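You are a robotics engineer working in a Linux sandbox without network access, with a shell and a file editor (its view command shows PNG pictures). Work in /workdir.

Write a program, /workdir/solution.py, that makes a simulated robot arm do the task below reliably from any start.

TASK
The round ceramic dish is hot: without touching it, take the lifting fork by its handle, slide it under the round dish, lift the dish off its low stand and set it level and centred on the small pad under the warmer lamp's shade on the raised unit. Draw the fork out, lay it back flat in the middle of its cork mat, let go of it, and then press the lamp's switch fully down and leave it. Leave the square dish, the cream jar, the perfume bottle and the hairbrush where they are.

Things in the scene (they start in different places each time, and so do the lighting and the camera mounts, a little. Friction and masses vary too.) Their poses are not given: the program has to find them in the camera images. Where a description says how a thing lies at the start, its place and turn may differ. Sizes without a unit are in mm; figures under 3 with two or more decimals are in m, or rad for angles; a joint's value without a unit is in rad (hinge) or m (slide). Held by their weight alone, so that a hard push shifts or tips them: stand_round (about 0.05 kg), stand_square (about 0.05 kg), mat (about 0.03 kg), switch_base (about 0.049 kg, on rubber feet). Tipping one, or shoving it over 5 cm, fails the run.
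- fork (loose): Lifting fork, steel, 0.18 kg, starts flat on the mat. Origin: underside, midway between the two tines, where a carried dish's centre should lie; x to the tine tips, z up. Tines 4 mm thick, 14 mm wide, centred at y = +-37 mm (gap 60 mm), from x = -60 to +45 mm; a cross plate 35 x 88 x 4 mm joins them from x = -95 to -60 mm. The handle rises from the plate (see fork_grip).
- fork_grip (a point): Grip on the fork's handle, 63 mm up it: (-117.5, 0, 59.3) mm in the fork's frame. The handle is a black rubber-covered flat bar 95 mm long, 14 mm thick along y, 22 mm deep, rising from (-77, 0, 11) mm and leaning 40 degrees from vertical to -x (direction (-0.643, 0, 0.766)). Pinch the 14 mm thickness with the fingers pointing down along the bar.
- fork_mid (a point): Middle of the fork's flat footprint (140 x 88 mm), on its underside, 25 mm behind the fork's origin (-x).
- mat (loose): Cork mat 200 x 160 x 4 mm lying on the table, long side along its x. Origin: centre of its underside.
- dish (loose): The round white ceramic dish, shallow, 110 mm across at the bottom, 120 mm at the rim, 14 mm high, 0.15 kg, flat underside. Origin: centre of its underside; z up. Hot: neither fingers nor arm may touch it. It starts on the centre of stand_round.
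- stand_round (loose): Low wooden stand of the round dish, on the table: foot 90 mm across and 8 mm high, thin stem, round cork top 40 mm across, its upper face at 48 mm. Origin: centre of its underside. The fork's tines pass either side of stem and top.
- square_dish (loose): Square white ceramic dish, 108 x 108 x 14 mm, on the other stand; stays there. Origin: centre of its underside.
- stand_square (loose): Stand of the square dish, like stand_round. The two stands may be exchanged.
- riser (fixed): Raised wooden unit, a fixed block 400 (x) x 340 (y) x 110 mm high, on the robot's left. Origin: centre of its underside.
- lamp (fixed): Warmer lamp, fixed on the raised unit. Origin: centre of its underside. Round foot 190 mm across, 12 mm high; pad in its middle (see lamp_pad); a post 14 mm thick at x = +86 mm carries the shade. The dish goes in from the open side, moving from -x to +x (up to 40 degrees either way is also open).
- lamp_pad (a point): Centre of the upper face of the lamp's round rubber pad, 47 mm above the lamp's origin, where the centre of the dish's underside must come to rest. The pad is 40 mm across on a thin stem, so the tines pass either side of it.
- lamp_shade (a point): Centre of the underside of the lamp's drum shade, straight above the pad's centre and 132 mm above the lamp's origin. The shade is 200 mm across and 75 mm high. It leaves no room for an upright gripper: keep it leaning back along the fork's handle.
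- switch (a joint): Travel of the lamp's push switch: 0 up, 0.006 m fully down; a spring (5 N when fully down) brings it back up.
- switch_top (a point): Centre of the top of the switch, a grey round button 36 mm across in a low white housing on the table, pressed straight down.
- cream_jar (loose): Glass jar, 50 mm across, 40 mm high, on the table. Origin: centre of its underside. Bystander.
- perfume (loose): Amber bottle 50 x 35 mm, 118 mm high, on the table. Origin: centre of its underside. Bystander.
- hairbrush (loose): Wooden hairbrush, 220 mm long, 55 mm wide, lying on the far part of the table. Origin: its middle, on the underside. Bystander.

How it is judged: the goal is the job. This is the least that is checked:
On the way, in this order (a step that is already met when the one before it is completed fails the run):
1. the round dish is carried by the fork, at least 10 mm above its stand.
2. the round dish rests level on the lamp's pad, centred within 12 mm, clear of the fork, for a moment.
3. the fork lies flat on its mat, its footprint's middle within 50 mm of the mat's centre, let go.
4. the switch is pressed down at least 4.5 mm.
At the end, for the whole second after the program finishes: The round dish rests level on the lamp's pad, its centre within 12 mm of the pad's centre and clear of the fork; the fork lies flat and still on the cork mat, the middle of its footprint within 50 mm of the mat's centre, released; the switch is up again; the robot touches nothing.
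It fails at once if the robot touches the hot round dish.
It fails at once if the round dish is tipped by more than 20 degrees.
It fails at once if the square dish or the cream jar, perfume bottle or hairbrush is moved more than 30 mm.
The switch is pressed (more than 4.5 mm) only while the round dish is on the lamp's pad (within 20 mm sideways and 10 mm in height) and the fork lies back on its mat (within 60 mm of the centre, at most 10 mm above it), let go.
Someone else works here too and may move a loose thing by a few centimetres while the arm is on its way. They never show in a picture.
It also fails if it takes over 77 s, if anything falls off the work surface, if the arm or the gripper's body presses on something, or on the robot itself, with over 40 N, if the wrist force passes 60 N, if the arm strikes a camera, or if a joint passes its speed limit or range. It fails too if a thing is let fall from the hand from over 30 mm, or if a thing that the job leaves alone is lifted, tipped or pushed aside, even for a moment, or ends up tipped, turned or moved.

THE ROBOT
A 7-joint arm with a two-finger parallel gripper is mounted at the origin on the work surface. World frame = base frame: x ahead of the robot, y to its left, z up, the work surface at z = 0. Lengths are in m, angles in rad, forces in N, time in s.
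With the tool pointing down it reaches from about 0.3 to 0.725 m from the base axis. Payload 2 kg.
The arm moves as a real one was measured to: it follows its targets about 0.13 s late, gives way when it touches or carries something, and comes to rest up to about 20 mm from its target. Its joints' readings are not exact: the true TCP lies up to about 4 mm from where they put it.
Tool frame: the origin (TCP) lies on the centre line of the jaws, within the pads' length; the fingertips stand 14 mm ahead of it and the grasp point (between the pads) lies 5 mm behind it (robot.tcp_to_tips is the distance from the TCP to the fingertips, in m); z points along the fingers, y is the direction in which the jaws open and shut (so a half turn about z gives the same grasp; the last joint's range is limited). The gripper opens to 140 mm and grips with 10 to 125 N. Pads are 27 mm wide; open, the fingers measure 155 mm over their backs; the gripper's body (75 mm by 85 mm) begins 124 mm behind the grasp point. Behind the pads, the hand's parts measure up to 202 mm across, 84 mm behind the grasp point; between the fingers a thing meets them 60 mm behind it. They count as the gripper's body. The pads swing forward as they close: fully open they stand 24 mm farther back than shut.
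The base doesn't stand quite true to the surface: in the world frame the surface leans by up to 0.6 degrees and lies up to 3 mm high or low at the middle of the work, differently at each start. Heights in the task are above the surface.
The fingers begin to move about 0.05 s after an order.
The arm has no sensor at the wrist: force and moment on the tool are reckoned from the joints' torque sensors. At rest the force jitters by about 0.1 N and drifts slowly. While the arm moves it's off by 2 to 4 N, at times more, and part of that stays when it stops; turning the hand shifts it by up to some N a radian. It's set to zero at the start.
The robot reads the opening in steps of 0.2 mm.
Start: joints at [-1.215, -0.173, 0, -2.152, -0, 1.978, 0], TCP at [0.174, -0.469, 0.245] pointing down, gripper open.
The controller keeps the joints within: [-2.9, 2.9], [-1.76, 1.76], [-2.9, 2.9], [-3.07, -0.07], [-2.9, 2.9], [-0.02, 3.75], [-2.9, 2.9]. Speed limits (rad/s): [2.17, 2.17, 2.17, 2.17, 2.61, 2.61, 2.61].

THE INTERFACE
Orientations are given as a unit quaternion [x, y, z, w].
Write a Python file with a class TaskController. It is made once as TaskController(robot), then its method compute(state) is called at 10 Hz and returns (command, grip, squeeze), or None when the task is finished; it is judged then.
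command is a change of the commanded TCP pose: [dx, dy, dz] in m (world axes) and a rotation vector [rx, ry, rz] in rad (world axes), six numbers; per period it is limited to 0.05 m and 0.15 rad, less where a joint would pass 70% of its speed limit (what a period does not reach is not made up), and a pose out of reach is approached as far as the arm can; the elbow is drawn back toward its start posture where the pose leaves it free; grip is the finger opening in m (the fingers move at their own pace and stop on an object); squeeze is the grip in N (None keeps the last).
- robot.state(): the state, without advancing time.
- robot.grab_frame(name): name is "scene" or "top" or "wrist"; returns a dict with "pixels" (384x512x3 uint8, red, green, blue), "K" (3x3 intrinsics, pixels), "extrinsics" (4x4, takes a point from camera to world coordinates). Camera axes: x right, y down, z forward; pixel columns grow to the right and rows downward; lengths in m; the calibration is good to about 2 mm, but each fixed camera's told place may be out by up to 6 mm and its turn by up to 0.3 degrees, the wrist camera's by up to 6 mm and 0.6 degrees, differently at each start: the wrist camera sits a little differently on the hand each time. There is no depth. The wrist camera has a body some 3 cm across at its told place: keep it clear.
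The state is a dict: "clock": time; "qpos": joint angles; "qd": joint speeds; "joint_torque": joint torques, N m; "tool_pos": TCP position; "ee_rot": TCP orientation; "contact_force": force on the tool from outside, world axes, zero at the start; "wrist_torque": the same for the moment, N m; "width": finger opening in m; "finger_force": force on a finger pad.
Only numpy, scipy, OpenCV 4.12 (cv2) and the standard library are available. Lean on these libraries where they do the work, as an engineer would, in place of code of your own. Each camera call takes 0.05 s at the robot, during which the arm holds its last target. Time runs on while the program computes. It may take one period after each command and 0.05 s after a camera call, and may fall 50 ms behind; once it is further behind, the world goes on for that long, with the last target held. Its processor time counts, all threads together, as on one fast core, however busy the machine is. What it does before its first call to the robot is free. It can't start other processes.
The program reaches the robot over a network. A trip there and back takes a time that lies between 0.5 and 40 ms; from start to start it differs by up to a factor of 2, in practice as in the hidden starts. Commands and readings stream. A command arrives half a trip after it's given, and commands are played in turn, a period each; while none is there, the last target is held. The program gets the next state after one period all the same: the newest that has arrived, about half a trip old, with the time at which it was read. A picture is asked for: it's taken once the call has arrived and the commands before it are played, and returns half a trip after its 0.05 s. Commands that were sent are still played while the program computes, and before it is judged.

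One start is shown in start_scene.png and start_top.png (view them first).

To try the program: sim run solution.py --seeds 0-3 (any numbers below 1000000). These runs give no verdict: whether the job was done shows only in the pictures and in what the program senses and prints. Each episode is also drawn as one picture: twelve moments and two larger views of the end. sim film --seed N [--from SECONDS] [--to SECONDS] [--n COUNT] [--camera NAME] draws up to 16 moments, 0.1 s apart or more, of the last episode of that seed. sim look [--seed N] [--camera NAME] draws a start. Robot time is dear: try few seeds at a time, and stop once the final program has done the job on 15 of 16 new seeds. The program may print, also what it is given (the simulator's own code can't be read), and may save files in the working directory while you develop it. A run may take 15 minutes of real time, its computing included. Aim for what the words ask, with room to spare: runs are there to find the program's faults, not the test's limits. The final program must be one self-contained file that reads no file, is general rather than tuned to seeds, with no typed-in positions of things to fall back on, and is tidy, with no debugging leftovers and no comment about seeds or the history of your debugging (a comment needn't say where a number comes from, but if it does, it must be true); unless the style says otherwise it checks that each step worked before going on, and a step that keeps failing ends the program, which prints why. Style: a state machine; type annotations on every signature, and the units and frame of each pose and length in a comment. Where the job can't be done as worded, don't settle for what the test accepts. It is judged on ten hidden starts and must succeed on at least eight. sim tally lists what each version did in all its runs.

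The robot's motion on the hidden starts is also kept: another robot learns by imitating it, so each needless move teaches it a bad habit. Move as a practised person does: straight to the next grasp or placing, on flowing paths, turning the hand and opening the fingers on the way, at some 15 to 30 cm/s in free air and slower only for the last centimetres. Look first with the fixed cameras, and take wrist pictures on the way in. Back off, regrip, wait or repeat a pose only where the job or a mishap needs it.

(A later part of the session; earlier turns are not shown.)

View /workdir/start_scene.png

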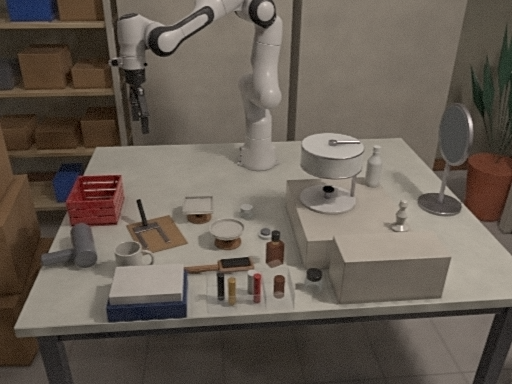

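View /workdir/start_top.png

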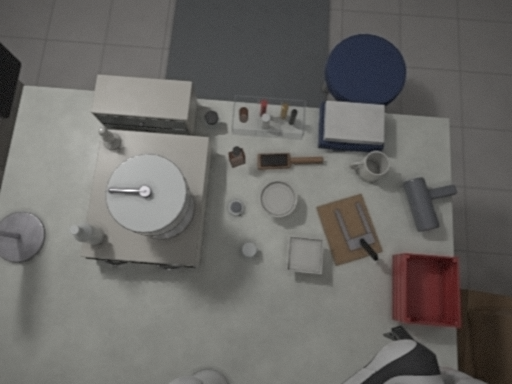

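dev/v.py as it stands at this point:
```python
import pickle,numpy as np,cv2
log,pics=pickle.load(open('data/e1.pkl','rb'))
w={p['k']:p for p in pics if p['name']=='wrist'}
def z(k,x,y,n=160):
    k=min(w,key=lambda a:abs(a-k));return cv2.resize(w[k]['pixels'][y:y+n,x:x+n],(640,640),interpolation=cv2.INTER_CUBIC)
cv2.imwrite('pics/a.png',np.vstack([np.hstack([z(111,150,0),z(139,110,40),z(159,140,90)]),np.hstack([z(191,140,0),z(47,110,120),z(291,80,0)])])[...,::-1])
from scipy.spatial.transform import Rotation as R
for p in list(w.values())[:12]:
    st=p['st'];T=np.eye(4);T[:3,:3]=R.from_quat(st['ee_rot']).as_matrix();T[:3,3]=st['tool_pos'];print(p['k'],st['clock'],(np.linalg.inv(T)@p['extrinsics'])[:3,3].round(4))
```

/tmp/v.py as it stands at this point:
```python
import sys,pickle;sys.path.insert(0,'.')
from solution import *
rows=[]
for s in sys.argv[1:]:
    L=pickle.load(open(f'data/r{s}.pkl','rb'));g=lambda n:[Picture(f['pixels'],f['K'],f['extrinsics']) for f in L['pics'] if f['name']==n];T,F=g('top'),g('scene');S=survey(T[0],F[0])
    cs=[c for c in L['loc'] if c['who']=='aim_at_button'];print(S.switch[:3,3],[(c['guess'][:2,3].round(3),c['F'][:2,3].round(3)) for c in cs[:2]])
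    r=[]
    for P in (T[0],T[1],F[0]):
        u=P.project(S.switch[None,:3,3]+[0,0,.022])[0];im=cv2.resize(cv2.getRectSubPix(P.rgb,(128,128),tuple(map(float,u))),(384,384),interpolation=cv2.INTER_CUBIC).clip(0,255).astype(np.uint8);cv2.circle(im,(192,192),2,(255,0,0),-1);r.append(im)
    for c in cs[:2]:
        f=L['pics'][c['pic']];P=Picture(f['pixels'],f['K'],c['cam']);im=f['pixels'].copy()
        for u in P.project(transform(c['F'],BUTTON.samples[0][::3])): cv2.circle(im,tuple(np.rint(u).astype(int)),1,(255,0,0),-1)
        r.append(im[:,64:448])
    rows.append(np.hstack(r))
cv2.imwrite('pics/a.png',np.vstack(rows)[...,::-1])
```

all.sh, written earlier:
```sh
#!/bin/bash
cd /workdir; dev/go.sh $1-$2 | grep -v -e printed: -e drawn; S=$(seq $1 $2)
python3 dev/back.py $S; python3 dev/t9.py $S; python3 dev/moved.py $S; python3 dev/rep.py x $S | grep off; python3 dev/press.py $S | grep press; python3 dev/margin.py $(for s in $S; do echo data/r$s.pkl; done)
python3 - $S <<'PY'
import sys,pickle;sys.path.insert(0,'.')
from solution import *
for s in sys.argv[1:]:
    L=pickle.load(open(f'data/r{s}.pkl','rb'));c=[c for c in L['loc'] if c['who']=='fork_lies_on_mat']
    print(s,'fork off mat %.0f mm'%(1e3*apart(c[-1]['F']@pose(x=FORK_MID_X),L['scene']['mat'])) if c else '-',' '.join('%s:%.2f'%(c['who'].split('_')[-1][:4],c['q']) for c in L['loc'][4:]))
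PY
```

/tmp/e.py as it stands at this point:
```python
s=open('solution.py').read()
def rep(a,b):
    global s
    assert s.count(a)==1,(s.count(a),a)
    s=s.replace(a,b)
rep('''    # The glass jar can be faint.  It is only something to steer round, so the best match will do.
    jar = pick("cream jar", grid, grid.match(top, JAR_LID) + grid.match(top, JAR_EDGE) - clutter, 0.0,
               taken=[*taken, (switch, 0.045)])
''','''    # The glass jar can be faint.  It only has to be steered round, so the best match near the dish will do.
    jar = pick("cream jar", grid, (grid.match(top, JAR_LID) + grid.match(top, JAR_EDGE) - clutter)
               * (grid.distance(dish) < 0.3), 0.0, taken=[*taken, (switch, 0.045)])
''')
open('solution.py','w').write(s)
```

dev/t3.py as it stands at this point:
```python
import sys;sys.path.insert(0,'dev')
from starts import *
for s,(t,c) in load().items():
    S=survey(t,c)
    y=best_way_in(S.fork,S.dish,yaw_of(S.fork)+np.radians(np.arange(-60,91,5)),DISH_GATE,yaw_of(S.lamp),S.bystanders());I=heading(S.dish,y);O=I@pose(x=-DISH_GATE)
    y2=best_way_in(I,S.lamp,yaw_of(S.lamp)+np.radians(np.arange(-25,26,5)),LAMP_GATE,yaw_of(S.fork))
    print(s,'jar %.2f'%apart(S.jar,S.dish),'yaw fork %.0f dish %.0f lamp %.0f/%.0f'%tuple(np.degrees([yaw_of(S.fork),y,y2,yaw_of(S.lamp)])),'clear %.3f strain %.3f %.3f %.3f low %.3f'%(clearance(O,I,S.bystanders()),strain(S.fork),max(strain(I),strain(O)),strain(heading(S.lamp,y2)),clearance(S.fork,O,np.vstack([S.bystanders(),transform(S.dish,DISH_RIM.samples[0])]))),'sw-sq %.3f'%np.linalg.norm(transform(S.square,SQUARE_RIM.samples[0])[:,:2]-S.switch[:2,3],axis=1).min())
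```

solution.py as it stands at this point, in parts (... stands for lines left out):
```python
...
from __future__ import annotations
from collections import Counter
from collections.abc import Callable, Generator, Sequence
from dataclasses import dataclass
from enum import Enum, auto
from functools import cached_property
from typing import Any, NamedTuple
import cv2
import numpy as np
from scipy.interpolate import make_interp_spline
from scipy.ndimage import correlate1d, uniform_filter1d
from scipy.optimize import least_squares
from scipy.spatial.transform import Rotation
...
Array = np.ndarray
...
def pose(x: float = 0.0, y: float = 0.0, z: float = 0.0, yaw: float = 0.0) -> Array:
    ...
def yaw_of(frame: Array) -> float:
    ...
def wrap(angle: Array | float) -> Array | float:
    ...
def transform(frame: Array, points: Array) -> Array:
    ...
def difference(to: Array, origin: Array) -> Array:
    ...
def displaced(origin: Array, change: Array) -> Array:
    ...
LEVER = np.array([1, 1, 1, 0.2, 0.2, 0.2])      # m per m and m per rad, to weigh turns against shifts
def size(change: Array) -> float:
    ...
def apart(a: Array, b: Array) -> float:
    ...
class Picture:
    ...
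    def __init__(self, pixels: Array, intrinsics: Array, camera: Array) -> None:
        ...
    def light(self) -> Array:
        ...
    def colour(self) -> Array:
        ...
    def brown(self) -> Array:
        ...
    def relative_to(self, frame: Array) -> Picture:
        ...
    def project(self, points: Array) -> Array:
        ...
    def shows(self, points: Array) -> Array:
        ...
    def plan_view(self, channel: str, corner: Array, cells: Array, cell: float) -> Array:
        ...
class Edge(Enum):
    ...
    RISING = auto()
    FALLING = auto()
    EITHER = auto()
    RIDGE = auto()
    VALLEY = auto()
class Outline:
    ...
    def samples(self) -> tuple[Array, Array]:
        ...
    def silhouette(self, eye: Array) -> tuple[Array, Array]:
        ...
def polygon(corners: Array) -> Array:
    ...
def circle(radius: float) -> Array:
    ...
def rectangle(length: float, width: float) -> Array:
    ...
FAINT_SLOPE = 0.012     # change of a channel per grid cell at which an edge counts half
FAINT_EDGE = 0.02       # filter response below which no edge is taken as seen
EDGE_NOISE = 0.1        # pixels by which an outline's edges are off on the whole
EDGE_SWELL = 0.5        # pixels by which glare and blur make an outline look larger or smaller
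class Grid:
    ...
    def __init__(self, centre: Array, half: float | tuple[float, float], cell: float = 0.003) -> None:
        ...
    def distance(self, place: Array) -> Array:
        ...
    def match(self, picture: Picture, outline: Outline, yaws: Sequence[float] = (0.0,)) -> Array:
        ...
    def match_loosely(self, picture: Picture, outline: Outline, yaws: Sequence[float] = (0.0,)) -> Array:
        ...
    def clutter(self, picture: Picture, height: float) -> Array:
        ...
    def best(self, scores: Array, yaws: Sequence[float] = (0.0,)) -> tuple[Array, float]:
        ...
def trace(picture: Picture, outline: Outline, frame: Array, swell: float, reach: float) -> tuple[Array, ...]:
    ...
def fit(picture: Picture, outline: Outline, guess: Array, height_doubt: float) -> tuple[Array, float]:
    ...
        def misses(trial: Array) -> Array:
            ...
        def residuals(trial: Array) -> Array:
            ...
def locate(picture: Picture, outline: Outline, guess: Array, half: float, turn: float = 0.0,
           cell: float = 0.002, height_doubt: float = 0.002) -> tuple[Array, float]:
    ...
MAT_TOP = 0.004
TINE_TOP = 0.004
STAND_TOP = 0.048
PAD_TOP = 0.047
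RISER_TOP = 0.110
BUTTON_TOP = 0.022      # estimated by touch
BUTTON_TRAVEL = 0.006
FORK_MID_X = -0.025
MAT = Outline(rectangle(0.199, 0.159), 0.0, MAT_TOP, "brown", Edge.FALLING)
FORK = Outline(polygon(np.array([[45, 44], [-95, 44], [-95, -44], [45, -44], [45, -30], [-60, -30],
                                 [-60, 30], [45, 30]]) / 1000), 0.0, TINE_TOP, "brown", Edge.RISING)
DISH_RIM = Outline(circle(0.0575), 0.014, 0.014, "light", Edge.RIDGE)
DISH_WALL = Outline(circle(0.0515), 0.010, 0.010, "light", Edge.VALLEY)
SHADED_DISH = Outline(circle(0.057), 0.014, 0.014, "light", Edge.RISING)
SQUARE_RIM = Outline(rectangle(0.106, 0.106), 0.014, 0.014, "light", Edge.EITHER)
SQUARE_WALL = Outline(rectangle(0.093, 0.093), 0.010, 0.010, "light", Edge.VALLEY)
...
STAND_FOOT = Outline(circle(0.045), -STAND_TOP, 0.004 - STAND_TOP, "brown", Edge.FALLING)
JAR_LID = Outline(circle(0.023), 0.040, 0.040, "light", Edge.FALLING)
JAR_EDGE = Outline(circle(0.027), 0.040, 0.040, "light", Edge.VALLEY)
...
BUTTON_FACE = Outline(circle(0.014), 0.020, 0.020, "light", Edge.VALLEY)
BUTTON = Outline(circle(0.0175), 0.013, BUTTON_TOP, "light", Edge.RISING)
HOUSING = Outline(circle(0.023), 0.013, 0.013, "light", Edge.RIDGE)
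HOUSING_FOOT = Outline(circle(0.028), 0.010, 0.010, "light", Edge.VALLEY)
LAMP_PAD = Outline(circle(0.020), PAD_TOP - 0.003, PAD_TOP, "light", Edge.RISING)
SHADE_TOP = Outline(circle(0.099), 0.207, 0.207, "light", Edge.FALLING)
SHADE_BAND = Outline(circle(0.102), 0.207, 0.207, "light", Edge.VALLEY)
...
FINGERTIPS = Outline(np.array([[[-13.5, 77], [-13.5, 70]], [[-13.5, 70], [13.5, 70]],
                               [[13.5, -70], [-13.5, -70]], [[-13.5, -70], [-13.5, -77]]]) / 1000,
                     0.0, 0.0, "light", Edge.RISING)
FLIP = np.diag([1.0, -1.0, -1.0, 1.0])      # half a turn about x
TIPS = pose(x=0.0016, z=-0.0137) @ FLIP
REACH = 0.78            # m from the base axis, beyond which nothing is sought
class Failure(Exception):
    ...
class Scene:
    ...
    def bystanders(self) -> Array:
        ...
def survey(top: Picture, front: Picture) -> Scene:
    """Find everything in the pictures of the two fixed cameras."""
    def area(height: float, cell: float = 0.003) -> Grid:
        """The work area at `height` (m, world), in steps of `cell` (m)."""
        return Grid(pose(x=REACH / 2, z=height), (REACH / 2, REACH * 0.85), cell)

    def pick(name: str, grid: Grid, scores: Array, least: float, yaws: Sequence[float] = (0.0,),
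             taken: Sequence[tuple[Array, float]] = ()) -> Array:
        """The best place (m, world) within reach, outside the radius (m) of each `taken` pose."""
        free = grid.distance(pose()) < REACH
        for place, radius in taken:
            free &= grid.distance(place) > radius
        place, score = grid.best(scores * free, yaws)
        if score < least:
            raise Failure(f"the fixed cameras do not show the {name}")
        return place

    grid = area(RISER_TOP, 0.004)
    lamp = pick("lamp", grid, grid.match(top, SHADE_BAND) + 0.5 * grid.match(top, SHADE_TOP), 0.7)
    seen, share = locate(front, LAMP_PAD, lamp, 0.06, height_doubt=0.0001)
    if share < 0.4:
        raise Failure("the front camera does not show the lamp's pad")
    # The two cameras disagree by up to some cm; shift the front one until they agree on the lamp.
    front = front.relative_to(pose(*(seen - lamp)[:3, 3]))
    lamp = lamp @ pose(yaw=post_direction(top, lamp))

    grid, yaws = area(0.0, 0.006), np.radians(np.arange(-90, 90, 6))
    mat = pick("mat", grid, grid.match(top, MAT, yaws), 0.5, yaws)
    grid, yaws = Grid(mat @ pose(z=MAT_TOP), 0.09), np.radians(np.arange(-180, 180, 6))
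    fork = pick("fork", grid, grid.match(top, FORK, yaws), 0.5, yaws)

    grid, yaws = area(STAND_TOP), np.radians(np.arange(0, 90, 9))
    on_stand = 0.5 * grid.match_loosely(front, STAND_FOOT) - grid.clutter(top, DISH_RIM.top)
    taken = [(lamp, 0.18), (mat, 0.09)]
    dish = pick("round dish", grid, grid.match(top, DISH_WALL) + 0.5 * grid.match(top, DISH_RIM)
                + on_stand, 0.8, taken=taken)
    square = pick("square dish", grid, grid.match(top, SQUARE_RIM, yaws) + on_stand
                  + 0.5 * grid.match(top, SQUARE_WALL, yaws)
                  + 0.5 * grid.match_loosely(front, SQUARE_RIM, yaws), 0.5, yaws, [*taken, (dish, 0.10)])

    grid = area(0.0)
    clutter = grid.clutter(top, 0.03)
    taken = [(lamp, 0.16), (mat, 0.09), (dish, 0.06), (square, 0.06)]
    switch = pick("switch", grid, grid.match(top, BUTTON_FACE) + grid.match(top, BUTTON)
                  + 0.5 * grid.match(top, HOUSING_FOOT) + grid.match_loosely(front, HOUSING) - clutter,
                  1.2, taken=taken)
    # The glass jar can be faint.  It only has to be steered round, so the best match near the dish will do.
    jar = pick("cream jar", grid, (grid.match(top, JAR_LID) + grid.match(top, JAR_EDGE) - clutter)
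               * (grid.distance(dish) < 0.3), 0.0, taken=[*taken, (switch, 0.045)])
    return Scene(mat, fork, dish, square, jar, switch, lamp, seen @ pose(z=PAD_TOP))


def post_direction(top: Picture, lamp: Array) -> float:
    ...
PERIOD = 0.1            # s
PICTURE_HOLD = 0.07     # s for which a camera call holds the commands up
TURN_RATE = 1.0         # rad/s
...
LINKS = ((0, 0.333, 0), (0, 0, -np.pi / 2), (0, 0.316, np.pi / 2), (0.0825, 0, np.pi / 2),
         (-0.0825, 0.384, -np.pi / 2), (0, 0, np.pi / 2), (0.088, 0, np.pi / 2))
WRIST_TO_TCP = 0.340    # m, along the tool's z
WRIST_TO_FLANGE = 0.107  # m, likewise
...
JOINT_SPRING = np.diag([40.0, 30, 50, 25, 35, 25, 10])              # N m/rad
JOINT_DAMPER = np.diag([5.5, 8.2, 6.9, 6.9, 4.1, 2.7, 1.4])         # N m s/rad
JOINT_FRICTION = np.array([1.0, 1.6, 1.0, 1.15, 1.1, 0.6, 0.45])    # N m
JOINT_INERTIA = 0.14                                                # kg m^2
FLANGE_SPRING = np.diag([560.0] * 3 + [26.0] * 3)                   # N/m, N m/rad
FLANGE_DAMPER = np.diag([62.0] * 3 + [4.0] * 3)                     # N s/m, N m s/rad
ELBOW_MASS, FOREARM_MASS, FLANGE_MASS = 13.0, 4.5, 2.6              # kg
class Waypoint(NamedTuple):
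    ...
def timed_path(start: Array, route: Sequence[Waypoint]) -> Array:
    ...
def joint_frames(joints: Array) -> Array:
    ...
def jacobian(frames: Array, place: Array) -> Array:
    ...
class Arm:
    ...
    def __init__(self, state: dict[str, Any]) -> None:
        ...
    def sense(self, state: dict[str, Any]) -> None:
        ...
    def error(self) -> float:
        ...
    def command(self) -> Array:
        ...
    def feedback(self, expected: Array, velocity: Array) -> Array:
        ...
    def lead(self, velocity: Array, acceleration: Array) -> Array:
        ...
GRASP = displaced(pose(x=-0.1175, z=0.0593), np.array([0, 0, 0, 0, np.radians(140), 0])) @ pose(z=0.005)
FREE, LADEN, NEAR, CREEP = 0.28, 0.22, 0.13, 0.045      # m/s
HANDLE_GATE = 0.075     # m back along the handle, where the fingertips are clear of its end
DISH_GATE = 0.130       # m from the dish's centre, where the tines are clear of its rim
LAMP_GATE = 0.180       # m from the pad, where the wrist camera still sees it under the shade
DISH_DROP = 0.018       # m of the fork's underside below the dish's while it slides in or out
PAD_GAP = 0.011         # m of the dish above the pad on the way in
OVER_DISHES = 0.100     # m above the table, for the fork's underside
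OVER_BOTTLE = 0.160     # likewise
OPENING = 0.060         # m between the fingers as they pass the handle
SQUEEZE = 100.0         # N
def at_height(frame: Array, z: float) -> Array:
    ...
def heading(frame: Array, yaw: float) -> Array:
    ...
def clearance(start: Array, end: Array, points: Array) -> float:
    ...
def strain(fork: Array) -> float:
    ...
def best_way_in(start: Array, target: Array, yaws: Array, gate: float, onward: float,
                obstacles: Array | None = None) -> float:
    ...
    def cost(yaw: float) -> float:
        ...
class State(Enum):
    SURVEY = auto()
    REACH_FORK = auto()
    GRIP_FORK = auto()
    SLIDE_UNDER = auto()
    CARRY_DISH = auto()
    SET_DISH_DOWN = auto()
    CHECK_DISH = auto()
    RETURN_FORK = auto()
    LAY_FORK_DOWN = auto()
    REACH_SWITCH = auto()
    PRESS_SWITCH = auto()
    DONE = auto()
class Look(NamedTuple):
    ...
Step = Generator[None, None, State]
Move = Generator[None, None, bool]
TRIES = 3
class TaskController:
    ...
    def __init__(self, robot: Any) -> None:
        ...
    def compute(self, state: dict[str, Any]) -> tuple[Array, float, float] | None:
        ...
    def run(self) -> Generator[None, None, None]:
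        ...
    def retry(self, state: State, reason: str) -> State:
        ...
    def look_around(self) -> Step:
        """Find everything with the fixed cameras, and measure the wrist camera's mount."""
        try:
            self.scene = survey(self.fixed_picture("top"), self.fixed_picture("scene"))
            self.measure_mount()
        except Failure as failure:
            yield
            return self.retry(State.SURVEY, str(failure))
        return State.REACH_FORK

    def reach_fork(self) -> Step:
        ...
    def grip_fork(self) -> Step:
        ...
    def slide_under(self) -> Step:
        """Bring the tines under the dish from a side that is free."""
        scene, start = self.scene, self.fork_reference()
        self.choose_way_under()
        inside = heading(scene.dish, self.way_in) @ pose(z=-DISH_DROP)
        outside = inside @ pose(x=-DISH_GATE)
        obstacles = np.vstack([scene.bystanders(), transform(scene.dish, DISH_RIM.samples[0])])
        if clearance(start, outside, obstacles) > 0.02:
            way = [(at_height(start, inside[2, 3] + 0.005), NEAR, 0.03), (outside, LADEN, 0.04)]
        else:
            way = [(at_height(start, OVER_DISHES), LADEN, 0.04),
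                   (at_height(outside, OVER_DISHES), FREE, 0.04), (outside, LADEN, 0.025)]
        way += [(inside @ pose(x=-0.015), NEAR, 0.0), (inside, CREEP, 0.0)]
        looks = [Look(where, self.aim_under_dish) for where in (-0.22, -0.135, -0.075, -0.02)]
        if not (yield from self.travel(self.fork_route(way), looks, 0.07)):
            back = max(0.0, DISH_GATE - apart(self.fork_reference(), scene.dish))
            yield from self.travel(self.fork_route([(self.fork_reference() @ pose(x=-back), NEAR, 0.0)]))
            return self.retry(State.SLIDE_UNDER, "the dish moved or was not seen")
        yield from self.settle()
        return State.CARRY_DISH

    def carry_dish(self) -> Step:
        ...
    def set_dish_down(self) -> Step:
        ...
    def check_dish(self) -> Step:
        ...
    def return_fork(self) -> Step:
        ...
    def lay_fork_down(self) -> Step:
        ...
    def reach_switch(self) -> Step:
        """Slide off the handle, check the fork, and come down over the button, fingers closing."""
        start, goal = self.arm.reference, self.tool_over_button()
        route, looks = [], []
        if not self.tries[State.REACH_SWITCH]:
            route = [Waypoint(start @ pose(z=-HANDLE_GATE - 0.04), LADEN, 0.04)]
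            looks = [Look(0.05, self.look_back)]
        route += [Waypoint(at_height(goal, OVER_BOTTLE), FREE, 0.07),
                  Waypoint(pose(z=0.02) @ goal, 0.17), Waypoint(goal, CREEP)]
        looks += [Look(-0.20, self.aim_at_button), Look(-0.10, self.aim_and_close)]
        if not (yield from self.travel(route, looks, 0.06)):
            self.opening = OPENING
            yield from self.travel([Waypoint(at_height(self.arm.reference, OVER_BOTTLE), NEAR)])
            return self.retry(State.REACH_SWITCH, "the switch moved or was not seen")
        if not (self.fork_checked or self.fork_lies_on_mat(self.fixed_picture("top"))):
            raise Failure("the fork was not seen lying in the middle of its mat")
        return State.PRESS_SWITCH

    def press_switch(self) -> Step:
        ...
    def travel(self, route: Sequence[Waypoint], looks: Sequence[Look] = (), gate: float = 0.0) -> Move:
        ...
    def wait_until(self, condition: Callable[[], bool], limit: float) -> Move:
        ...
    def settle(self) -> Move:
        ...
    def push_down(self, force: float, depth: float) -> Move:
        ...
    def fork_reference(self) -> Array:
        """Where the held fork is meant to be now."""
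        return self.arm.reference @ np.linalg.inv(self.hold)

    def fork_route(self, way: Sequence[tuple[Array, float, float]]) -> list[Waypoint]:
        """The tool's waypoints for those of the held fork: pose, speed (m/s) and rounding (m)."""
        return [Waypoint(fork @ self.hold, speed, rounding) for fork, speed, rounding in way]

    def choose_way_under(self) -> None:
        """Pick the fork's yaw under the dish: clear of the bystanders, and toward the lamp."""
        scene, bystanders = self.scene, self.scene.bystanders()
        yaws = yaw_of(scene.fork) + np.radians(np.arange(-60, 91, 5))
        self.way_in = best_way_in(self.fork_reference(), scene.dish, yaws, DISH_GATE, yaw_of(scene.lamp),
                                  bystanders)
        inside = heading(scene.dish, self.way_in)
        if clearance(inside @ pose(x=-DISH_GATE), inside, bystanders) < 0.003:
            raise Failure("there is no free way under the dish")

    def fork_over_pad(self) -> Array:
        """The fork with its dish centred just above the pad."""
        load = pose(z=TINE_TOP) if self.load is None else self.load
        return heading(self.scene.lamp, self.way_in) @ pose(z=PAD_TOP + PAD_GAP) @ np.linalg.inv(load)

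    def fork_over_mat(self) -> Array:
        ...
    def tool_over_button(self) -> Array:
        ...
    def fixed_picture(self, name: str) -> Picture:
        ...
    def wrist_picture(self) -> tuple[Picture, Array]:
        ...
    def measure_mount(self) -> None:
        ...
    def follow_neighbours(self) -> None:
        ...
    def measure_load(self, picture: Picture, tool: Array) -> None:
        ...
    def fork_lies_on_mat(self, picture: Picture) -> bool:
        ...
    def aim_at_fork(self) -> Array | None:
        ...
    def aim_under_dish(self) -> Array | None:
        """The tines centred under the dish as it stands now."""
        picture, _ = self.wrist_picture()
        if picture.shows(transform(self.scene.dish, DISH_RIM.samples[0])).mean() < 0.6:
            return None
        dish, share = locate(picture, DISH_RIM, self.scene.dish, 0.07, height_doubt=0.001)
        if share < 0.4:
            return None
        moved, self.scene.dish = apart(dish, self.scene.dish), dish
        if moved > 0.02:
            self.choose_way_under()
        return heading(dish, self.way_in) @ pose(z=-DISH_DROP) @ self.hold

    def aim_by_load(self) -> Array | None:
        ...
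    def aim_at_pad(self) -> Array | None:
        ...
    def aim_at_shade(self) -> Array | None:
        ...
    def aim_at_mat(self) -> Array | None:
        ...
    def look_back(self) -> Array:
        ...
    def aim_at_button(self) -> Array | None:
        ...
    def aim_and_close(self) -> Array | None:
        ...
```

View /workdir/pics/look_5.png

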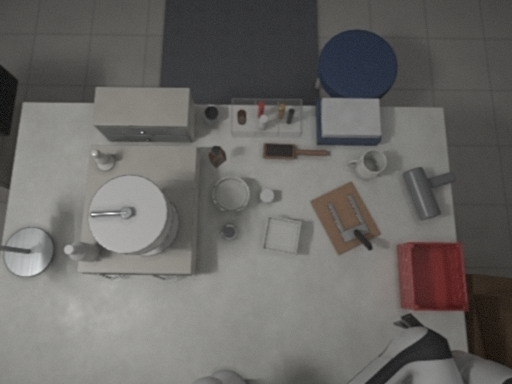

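```bash
cd /workdir && cat > /tmp/e.py <<'EOF'
s=open('solution.py').read()
def rep(a,b):
    global s
    assert s.count(a)==1,(s.count(a),a)
    s=s.replace(a,b)
rep('''    # The glass jar can be faint.  It only has to be steered round, so the best match near the dish will do.
    jar = pick("cream jar", grid, (grid.match(top, JAR_LID) + grid.match(top, JAR_EDGE) - clutter)
               * (grid.distance(dish) < 0.3), 0.0, taken=[*taken, (switch, 0.045)])
''','''    # The glass jar can be faint.  It is only something to steer round, so the best match will do.
    jar = pick("cream jar", grid, grid.match(top, JAR_LID) + grid.match(top, JAR_EDGE) - clutter, 0.0,
               taken=[*taken, (switch, 0.045)])
''')
a=s.index('    def choose_way_under(');b=s.index('    def fork_over_pad(')
s=s[:a]+'''    def choose_way_under(self, start: Array) -> None:
        """Pick the yaw under the dish for a fork at `start`: clear of the bystanders, toward the lamp."""
        scene, bystanders = self.scene, self.scene.bystanders()
        yaws = np.radians(np.arange(15, 106, 2.5))      # these keep the hand off the raised unit's side
        self.way_in = best_way_in(start, scene.dish, yaws, DISH_GATE, yaw_of(scene.lamp), bystanders)
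        inside = heading(scene.dish, self.way_in)
        outside = inside @ pose(x=-DISH_GATE)
        if clearance(outside, inside, bystanders) < 0.003 or strain(outside) > 0.12:
            raise Failure("no way under the dish is both free and within reach")

'''+s[b:]
rep('''        self.choose_way_under()
        inside = heading(scene.dish''','''        self.choose_way_under(start)
        inside = heading(scene.dish''')
rep('''            self.choose_way_under()
''','''            self.choose_way_under(self.fork_reference())
''')
rep('''            self.measure_mount()
''','''            self.choose_way_under(self.scene.fork)
            self.measure_mount()
''')
rep('''        """Find everything with the fixed cameras, and measure the wrist camera's mount."""''','''        """Find everything, see that the dish can be got at, and measure the wrist camera's mount."""''')
open('solution.py','w').write(s)
EOF
python3 /tmp/e.py; awk 'length>110' solution.py; sed -i 's/yaw_of(S.fork)+np.radians(np.arange(-60,91,5))/np.radians(np.arange(15,106,2.5))/' dev/t3.py; python3 dev/t3.py | sort -k12,12n | head -12; python3 dev/t3.py | sort -k15,15nr | head -5;  dev/all.sh 102 103
```

```text
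40 jar 0.12 yaw fork 24 dish 70 lamp 88/93 clear 0.000 strain 0.000 0.000 0.000 low 0.000 sw-sq 0.112
9 jar 0.17 yaw fork 36 dish 90 lamp 86/111 clear 0.013 strain 0.000 0.087 0.000 low 0.013 sw-sq 0.246
59 jar 0.10 yaw fork 30 dish 65 lamp 78/78 clear 0.018 strain 0.000 0.016 0.000 low 0.028 sw-sq 0.109
50 jar 0.10 yaw fork 18 dish 72 lamp 66/81 clear 0.019 strain 0.000 0.008 0.000 low 0.028 sw-sq 0.124
52 jar 0.10 yaw fork 18 dish 60 lamp 75/90 clear 0.019 strain 0.000 0.000 0.000 low 0.010 sw-sq 0.271
56 jar 0.10 yaw fork 42 dish 60 lamp 81/96 clear 0.020 strain 0.000 0.000 0.000 low 0.028 sw-sq 0.117
14 jar 0.10 yaw fork 6 dish 40 lamp 86/111 clear 0.022 strain 0.000 0.000 0.000 low 0.000 sw-sq 0.236
17 jar 0.10 yaw fork 42 dish 80 lamp 95/90 clear 0.022 strain 0.000 0.034 0.000 low 0.022 sw-sq 0.100
58 jar 0.13 yaw fork 36 dish 90 lamp 86/81 clear 0.024 strain 0.000 0.026 0.000 low 0.024 sw-sq 0.138
102 jar 0.12 yaw fork 30 dish 53 lamp 86/111 clear 0.025 strain 0.000 0.000 0.000 low 0.021 sw-sq 0.039
4 jar 0.10 yaw fork 24 dish 72 lamp 79/99 clear 0.025 strain 0.000 0.008 0.000 low 0.028 sw-sq 0.268
42 jar 0.10 yaw fork 24 dish 70 lamp 89/114 clear 0.026 strain 0.000 0.000 0.000 low 0.028 sw-sq 0.154
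9 jar 0.17 yaw fork 36 dish 90 lamp 86/111 clear 0.013 strain 0.000 0.087 0.000 low 0.013 sw-sq 0.246
17 jar 0.10 yaw fork 42 dish 80 lamp 95/90 clear 0.022 strain 0.000 0.034 0.000 low 0.022 sw-sq 0.100
15 jar 0.15 yaw fork 42 dish 68 lamp 80/105 clear 0.031 strain 0.000 0.028 0.000 low 0.028 sw-sq 0.136
32 jar 0.11 yaw fork 36 dish 82 lamp 95/120 clear 0.033 strain 0.000 0.027 0.000 low 0.028 sw-sq 0.116
58 jar 0.13 yaw fork 36 dish 90 lamp 86/81 clear 0.024 strain 0.000 0.026 0.000 low 0.024 sw-sq 0.138
seed 102: ran (23.44 s, 0.85 s of it while the program computed)
  peaks (forces smoothed over 0.04 s; joint_speed as a share of its limit): {'wrist_N': 14.96, 'joint_speed': 0.36}
    Done: the dish is on the pad, the fork on its mat, and the switch was pressed.
seed 103: ran (24.94 s, 0.85 s of it while the program computed)
  peaks (forces smoothed over 0.04 s; joint_speed as a share of its limit): {'wrist_N': 14.29, 'joint_speed': 0.36}
    Done: the dish is on the pad, the fork on its mat, and the switch was pressed.
2 run
102 dish-pad [ 2.1 -0.5 -0.0] q 0.51 viewpoint shift [-22.7   8.7  -4.2]
103 dish-pad [ 0.7  0.3  0.0] q 0.59 viewpoint shift [ -6.6  17.3 -10.1]
102  dish along/cross [(array([ 2.4,  1.8]), 0.76), (array([ 2.5,  2.4]), 0.77)]
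103  dish along/cross [(array([ 0.1,  0.1]), 0.9), (array([-0.4,  0.2]), 0.88)]
102 {'mat': 7, 'dish': 10, 'square': 0, 'jar': 0, 'switch': 8} fork 10
103 {'mat': 10, 'dish': 12, 'square': 0, 'jar': 0, 'switch': 11} fork 9
  off-path max mm @end time: reach_for 4.0@3.8 grip_fork 2.5@4.2 slide_und 2.3@6.9 carry_dis 5.0@10.8 set_dish_ 2.6@12.0 return_fo 4.7@16.0 lay_fork_ 2.8@16.6 reach_swi 7.8@20.2 press_swi 4.6@21.9 end 0.4@22.0
  off-path max mm @end time: reach_for 3.3@4.0 grip_fork 1.8@4.4 slide_und 4.1@7.0 carry_dis 5.4@11.5 set_dish_ 1.6@12.7 return_fo 4.4@16.9 lay_fork_ 3.9@17.7 reach_swi 8.3@21.6 press_swi 4.9@23.4 end 0.2@23.5
102 press 27.7/0 26.7/0 25.0/0 22.5/2 20.6/3 19.2/4 17.9/5 17.1/15 17.1/14 17.3/7 18.3/4 22.9/0 30.0/-1 39.2/-1 50.1/-1
103 press 27.8/0 27.3/1 25.6/1 22.7/1 20.0/3 18.5/4 17.7/5 16.5/6 15.0/16 15.1/12 15.3/6 16.3/4 20.9/2 27.4/1 35.9/-1
lamp mat dish square switch jar
102 1.18 0.55 | 0.93 0.51 | 1.50 0.54 | 1.29 0.78 | 2.23 1.51 | 1.77 1.27
103 1.10 0.46 | 0.95 0.52 | 1.42 0.60 | 1.41 0.66 | 2.33 1.47 | 1.76 1.16
102 fork off mat 4 mm fork:0.95 fork:0.93 fork:0.92 fork:0.90 dish:1.00 dish:0.98 dish:1.00 dish:1.00 load:0.95 load:0.99 pad:0.92 shad:0.98 dish:0.76 mat:0.57 mat:0.71 mat:0.94
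103 fork off mat 4 mm fork:0.91 fork:0.92 fork:0.91 fork:0.91 dish:1.00 dish:0.98 dish:0.97 load:0.96 load:1.00 pad:0.92 shad:0.95 dish:0.90 mat:0.62 mat:0.53 mat:0.91
```

```bash
cd /workdir && cat > /tmp/v.py <<'EOF'
import sys,pickle;sys.path.insert(0,'.')
from solution import *
for s in sys.argv[1:]:
    L=pickle.load(open(f'data/r{s}.pkl','rb'));sw=L['scene']['switch']
    print(s,' '.join('z%.0f/w%.0f/d%.0f'%((l['T'][2,3]-.014-sw[2,3])*1e3,l['width']*1e3,apart(l['T'],sw)*1e3) for l in L['log'] if l['tag']=='reach_switch' and apart(l['T'],sw)<.08 and l['T'][2,3]>.045))
EOF
python3 /tmp/v.py 30 31 33 100 101 102 103
```

```text
30 z141/w60/d68 z130/w60/d42 z115/w60/d20 z90/w52/d7 z75/w27/d7 z59/w2/d4 z46/w0/d0 z39/w0/d1 z34/w0/d1
31 z140/w60/d70 z135/w60/d52 z130/w60/d30 z121/w60/d9 z98/w54/d6 z82/w29/d3 z64/w4/d4 z50/w0/d5 z41/w0/d3 z35/w0/d1 z32/w0/d1
33 z146/w60/d67 z143/w60/d48 z131/w60/d27 z115/w60/d11 z90/w52/d3 z74/w27/d4 z59/w2/d3 z46/w0/d0 z39/w0/d1 z34/w0/d1
100 z145/w60/d80 z140/w60/d61 z130/w60/d37 z117/w60/d15 z95/w54/d3 z80/w29/d3 z64/w4/d1 z50/w0/d2 z41/w0/d3 z35/w0/d2
101 z143/w60/d72 z143/w60/d55 z135/w60/d34 z120/w60/d17 z95/w54/d5 z79/w29/d7 z63/w4/d5 z49/w0/d2 z40/w0/d3 z35/w0/d2
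102 z150/w60/d74 z146/w60/d55 z135/w60/d34 z120/w60/d17 z95/w54/d6 z80/w29/d8 z63/w4/d6 z49/w0/d1 z40/w0/d3 z35/w0/d2
103 z145/w60/d58 z138/w60/d40 z128/w60/d21 z117/w60/d6 z94/w54/d7 z79/w29/d5 z62/w4/d1 z49/w0/d4 z40/w0/d4 z35/w0/d1
```

```bash
cd /workdir && sed -i 's/Look(-0.20, self.aim_at_button), Look(-0.10, self.aim_and_close)/Look(-0.21, self.aim_at_button), Look(-0.125, self.aim_and_close)/' solution.py && md5sum solution.py && dev/all.sh 200 203; python3 /tmp/v.py 200 201 202 203
```

```text
6b3ca2fff633262ef62f2898d44d151c  solution.py
seed 200: ran (23.93 s, 0.75 s of it while the program computed)
  peaks (forces smoothed over 0.04 s; joint_speed as a share of its limit): {'wrist_N': 17.36, 'joint_speed': 0.41}
    Done: the dish is on the pad, the fork on its mat, and the switch was pressed.
seed 201: ran (24.22 s, 0.77 s of it while the program computed)
  peaks (forces smoothed over 0.04 s; joint_speed as a share of its limit): {'wrist_N': 14.63, 'joint_speed': 0.59}
    Done: the dish is on the pad, the fork on its mat, and the switch was pressed.
seed 202: ran (23.56 s, 0.83 s of it while the program computed)
  peaks (forces smoothed over 0.04 s; joint_speed as a share of its limit): {'wrist_N': 14.11, 'joint_speed': 0.4}
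    Done: the dish is on the pad, the fork on its mat, and the switch was pressed.
seed 203: ran (23.71 s, 0.81 s of it while the program computed)
  peaks (forces smoothed over 0.04 s; joint_speed as a share of its limit): {'wrist_N': 16.53, 'joint_speed': 0.41}
    Done: the dish is on the pad, the fork on its mat, and the switch was pressed.
4 run
200 dish-pad [-1.8 -1.6 -0.0] q 0.42 viewpoint shift [-16.2  19.4 -12.6]
201 dish-pad [-3.9 -0.9  0.0] q 0.49 viewpoint shift [-26.1  23.1  -6.3]
202 dish-pad [-1.9  0.8 -0.0] q 0.47 viewpoint shift [-12.8  27.0  -8.1]
203 dish-pad [ 5.0 -1.8 -0.0] q 0.48 viewpoint shift [ -1.8  12.8 -14.1]
200  dish along/cross [(array([ 2.3,  2.3]), 0.98), (array([ 2.5,  2.5]), 0.99)]
201  dish along/cross [(array([ 1.5,  0.9]), 0.94), (array([ 1.9,  1.1]), 1.0)]
202  dish along/cross [(array([-2.4,  2.0]), 0.93), (array([-2.3,  2.0]), 0.92)]
203  dish along/cross [(array([-0.1,  3.4]), 0.89), (array([-0.3,  3.4]), 0.97)]
200 {'mat': 7, 'dish': 7, 'square': 0, 'jar': 0, 'switch': 7} fork 11
201 {'mat': 4, 'dish': 1, 'square': 0, 'jar': 0, 'switch': 5} fork 0
202 {'mat': 6, 'dish': 6, 'square': 0, 'jar': 0, 'switch': 5} fork 7
203 {'mat': 4, 'dish': 7, 'square': 0, 'jar': 0, 'switch': 9} fork 2
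  off-path max mm @end time: reach_for 7.0@3.9 grip_fork 1.9@4.3 slide_und 4.3@7.5 carry_dis 7.2@11.7 set_dish_ 3.0@12.9 return_fo 5.7@16.6 lay_fork_ 2.3@17.2 reach_swi 6.5@20.5 press_swi 3.9@22.4 end 0.7@22.5
  off-path max mm @end time: reach_for 3.7@3.9 grip_fork 2.4@4.2 slide_und 5.2@7.6 carry_dis 5.5@11.4 set_dish_ 2.4@12.6 return_fo 3.7@16.6 lay_fork_ 4.5@17.4 reach_swi 6.8@21.0 press_swi 5.0@22.7 end 0.3@22.8
  off-path max mm @end time: reach_for 5.2@3.9 grip_fork 2.1@4.2 slide_und 4.7@6.9 carry_dis 3.2@10.8 set_dish_ 3.6@12.0 return_fo 6.4@15.8 lay_fork_ 2.7@16.4 reach_swi 6.3@20.1 press_swi 7.8@22.0 end 1.8@22.1
  off-path max mm @end time: reach_for 4.0@3.9 grip_fork 2.3@4.3 slide_und 6.6@7.3 carry_dis 4.5@11.4 set_dish_ 3.9@12.6 return_fo 5.1@16.3 lay_fork_ 3.8@17.0 reach_swi 8.0@20.3 press_swi 3.8@22.2 end 0.2@22.3
200 press 28.1/0 27.0/1 25.2/1 22.4/1 19.5/1 17.5/3 16.4/4 15.3/5 13.8/5 13.3/17 13.3/17 13.5/8 14.1/4 18.1/1 24.8/-1
201 press 29.2/0 28.0/1 25.8/1 22.8/2 20.6/3 19.3/5 18.1/6 17.0/16 17.0/14 17.2/7 18.4/4 23.2/2 30.3/-0 39.7/0 50.6/1
202 press 28.0/0 26.9/-0 25.2/1 22.5/0 20.0/2 18.9/3 18.4/3 17.3/4 15.5/5 14.9/13 15.0/12 15.1/7 15.4/4 18.0/2 23.8/-1
203 press 28.7/0 27.5/0 25.5/0 22.6/-0 19.7/-0 17.6/2 16.6/3 15.7/4 14.2/4 13.1/14 13.2/14 13.3/7 14.0/4 18.1/1 24.8/-1
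lamp mat dish square switch jar
200 1.28 0.47 | 0.94 0.48 | 1.57 0.67 | 1.44 0.87 | 2.52 1.54 | 1.73 1.06
201 1.37 0.49 | 0.96 0.47 | 1.42 0.46 | 1.08 0.67 | 2.91 1.52 | 1.91 1.07
202 1.36 0.56 | 0.96 0.52 | 1.51 0.62 | 1.79 0.71 | 2.24 1.38 | 1.54 0.97
203 1.15 0.47 | 0.95 0.51 | 1.31 0.66 | 1.27 0.75 | 2.36 1.30 | 1.86 1.17
200 fork off mat 0 mm fork:0.95 fork:0.92 fork:0.93 fork:0.89 dish:0.87 dish:0.81 dish:1.00 dish:0.94 load:0.89 load:0.97 pad:0.81 shad:0.68 dish:0.98 mat:0.54 mat:0.63 mat:0.92
201 fork off mat 5 mm fork:0.94 fork:0.91 fork:0.93 fork:0.91 dish:0.96 dish:1.00 dish:0.85 dish:0.88 load:0.94 load:0.99 pad:1.00 shad:0.88 dish:0.94 mat:0.56 mat:0.67 mat:0.94
202 fork off mat 4 mm fork:0.87 fork:0.85 fork:0.79 fork:0.79 dish:0.99 dish:0.99 dish:0.93 dish:0.87 load:0.94 load:0.84 pad:0.96 shad:0.63 dish:0.94 mat:0.54 mat:0.66 mat:0.83
203 fork off mat 4 mm fork:0.95 fork:0.92 fork:0.92 fork:0.90 dish:0.77 dish:0.93 dish:1.00 dish:0.99 load:0.97 load:0.95 pad:0.96 shad:0.83 dish:0.90 mat:0.65 mat:0.69 mat:0.92
200 z140/w60/d79 z140/w60/d60 z134/w60/d37 z111/w54/d11 z94/w29/d8 z75/w4/d6 z59/w0/d2 z47/w0/d2 z40/w0/d2 z35/w0/d0 z32/w0/d1
201 z141/w60/d63 z139/w60/d46 z133/w60/d28 z112/w54/d7 z97/w29/d6 z79/w4/d7 z62/w0/d4 z49/w0/d3 z41/w0/d3
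202 z141/w60/d68 z138/w60/d51 z126/w56/d16 z113/w31/d4 z95/w6/d1 z76/w0/d2 z59/w0/d2 z47/w0/d3 z40/w0/d3 z35/w0/d2
203 z135/w60/d61 z134/w60/d44 z127/w54/d15 z113/w29/d8 z93/w4/d5 z73/w0/d3 z58/w0/d2 z48/w0/d1 z41/w0/d1 z36/w0/d1 z33/w0/d1 z31/w0/d1
```

```bash
cd /workdir && dev/all.sh 204 207
```

```text
seed 204: ran (23.14 s, 0.91 s of it while the program computed)
  peaks (forces smoothed over 0.04 s; joint_speed as a share of its limit): {'wrist_N': 17.77, 'joint_speed': 0.43}
    Done: the dish is on the pad, the fork on its mat, and the switch was pressed.
seed 205: ran (22.12 s, 0.88 s of it while the program computed)
  peaks (forces smoothed over 0.04 s; joint_speed as a share of its limit): {'wrist_N': 13.57, 'joint_speed': 0.49}
    Done: the dish is on the pad, the fork on its mat, and the switch was pressed.
seed 206: ran (24.3 s, 0.86 s of it while the program computed)
  peaks (forces smoothed over 0.04 s; joint_speed as a share of its limit): {'wrist_N': 13.95, 'joint_speed': 0.4}
    Done: the dish is on the pad, the fork on its mat, and the switch was pressed.
seed 207: ran (24.42 s, 0.84 s of it while the program computed)
  peaks (forces smoothed over 0.04 s; joint_speed as a share of its limit): {'wrist_N': 15.51, 'joint_speed': 0.36}
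    Done: the dish is on the pad, the fork on its mat, and the switch was pressed.
4 run
204 dish-pad [ -0.6 -10.5  -0.0] q 0.39 viewpoint shift [ -6.5  42.2 -11.7]
205 dish-pad [-0.3 -0.7 -0.0] q 0.55 viewpoint shift [-26.2  27.0 -10.2]
206 dish-pad [ 0.6 -1.8  0.0] q 0.58 viewpoint shift [-7.2 27.1 -8.8]
207 dish-pad [-0.6 -0.4 -0.0] q 0.61 viewpoint shift [ 14.3  28.5 -14.2]
204  dish along/cross [(array([ 7.0, -0.7]), 0.88), (array([ 6.8, -0.6]), 0.88)]
205  dish along/cross [(array([ 6.4,  1.2]), 0.75), (array([ 6.0,  0.1]), 0.82)]
206  dish along/cross [(array([ 3.2,  1.2]), 0.89), (array([ 2.5,  1.0]), 0.92)]
207  dish along/cross [(array([ 15.5,   0.9]), 0.68), (array([ 5.3,  1.0]), 0.71)]
204 {'mat': 10, 'dish': 11, 'square': 0, 'jar': 0, 'switch': 10} fork 9
205 {'mat': 5, 'dish': 7, 'square': 0, 'jar': 0, 'switch': 7} fork 5
206 {'mat': 5, 'dish': 1, 'square': 0, 'jar': 0, 'switch': 3} fork 1
207 {'mat': 6, 'dish': 2, 'square': 0, 'jar': 0, 'switch': 2} fork 8
  off-path max mm @end time: reach_for 4.9@3.9 grip_fork 1.8@4.2 slide_und 4.9@6.7 carry_dis 3.8@10.4 set_dish_ 2.8@11.6 return_fo 6.4@15.4 lay_fork_ 4.4@16.2 reach_swi 7.3@19.8 press_swi 4.2@21.6 end 0.5@21.7
  off-path max mm @end time: reach_for 4.8@3.9 grip_fork 2.4@4.2 slide_und 4.2@6.8 carry_dis 4.2@10.4 set_dish_ 2.6@11.6 return_fo 6.4@15.1 lay_fork_ 2.3@15.7 reach_swi 7.0@18.9 press_swi 4.8@20.6 end 0.3@20.7
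  off-path max mm @end time: reach_for 4.2@3.8 grip_fork 1.7@4.2 slide_und 3.9@6.6 carry_dis 4.8@11.0 set_dish_ 2.6@12.2 return_fo 4.7@16.4 lay_fork_ 4.9@17.1 reach_swi 6.8@21.0 press_swi 4.4@22.8 end 0.2@22.9
  off-path max mm @end time: reach_for 3.6@4.0 grip_fork 1.9@4.4 slide_und 5.0@7.4 carry_dis 4.1@11.3 set_dish_ 2.6@12.5 return_fo 5.3@16.7 lay_fork_ 3.5@17.3 reach_swi 7.3@21.1 press_swi 4.4@22.9 end 0.4@23.0
204 press 27.7/0 26.8/0 25.4/1 23.0/2 20.9/4 19.6/4 18.5/5 17.2/6 16.8/18 16.8/16 17.0/11 17.4/5 20.5/2 26.6/-1 34.3/-1
205 press 28.7/0 27.5/1 25.4/0 22.4/-0 20.1/2 18.7/3 17.5/4 16.1/11 16.1/11 16.3/4 18.0/2 23.5/-2 31.1/-2 41.1/-2 52.3/-0
206 press 27.8/0 27.2/0 25.3/0 22.3/-0 19.5/2 18.1/4 17.3/4 16.1/5 14.4/13 14.5/12 14.7/5 16.3/3 21.4/1 28.0/-1 37.0/-1
207 press 28.1/0 27.5/1 25.8/0 22.9/0 20.1/2 18.8/3 17.9/4 16.7/4 15.3/16 15.4/12 15.5/6 16.4/3 20.8/-0 27.3/-1 35.8/-1
lamp mat dish square switch jar
204 1.32 0.51 | 0.93 0.48 | 1.59 0.55 | 1.58 0.73 | 2.66 1.32 | 1.73 1.05
205 1.17 0.52 | 0.95 0.50 | 1.58 0.64 | 1.63 0.90 | 2.66 1.33 | 1.89 1.14
206 1.36 0.54 | 0.94 0.46 | 1.61 0.72 | 1.44 0.66 | 2.51 1.54 | 1.91 1.09
207 1.12 0.50 | 0.95 0.45 | 1.68 0.69 | 1.62 0.76 | 2.54 1.58 | 1.79 1.18
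204 fork off mat 5 mm fork:0.95 fork:0.97 fork:0.95 fork:0.92 dish:1.00 dish:0.99 dish:0.98 load:0.92 load:0.97 pad:0.93 shad:0.79 dish:0.88 mat:0.54 mat:0.69 mat:0.97
205 fork off mat 3 mm fork:0.95 fork:0.92 fork:0.93 fork:0.88 dish:1.00 dish:1.00 dish:0.99 dish:0.90 load:0.95 load:0.98 pad:0.88 shad:0.77 dish:0.75 mat:0.45 mat:0.52 mat:0.87
206 fork off mat 5 mm fork:0.90 fork:0.92 fork:0.93 fork:0.88 dish:0.87 dish:0.90 dish:0.90 dish:0.84 load:0.87 load:0.89 pad:0.94 shad:0.95 dish:0.89 mat:0.57 mat:0.68 mat:0.95
207 fork off mat 4 mm fork:0.93 fork:0.95 fork:0.83 fork:0.84 dish:0.94 dish:0.89 dish:0.90 dish:0.89 load:0.99 load:0.94 pad:0.89 shad:0.76 dish:0.69 mat:0.52 mat:0.64 mat:0.89
```

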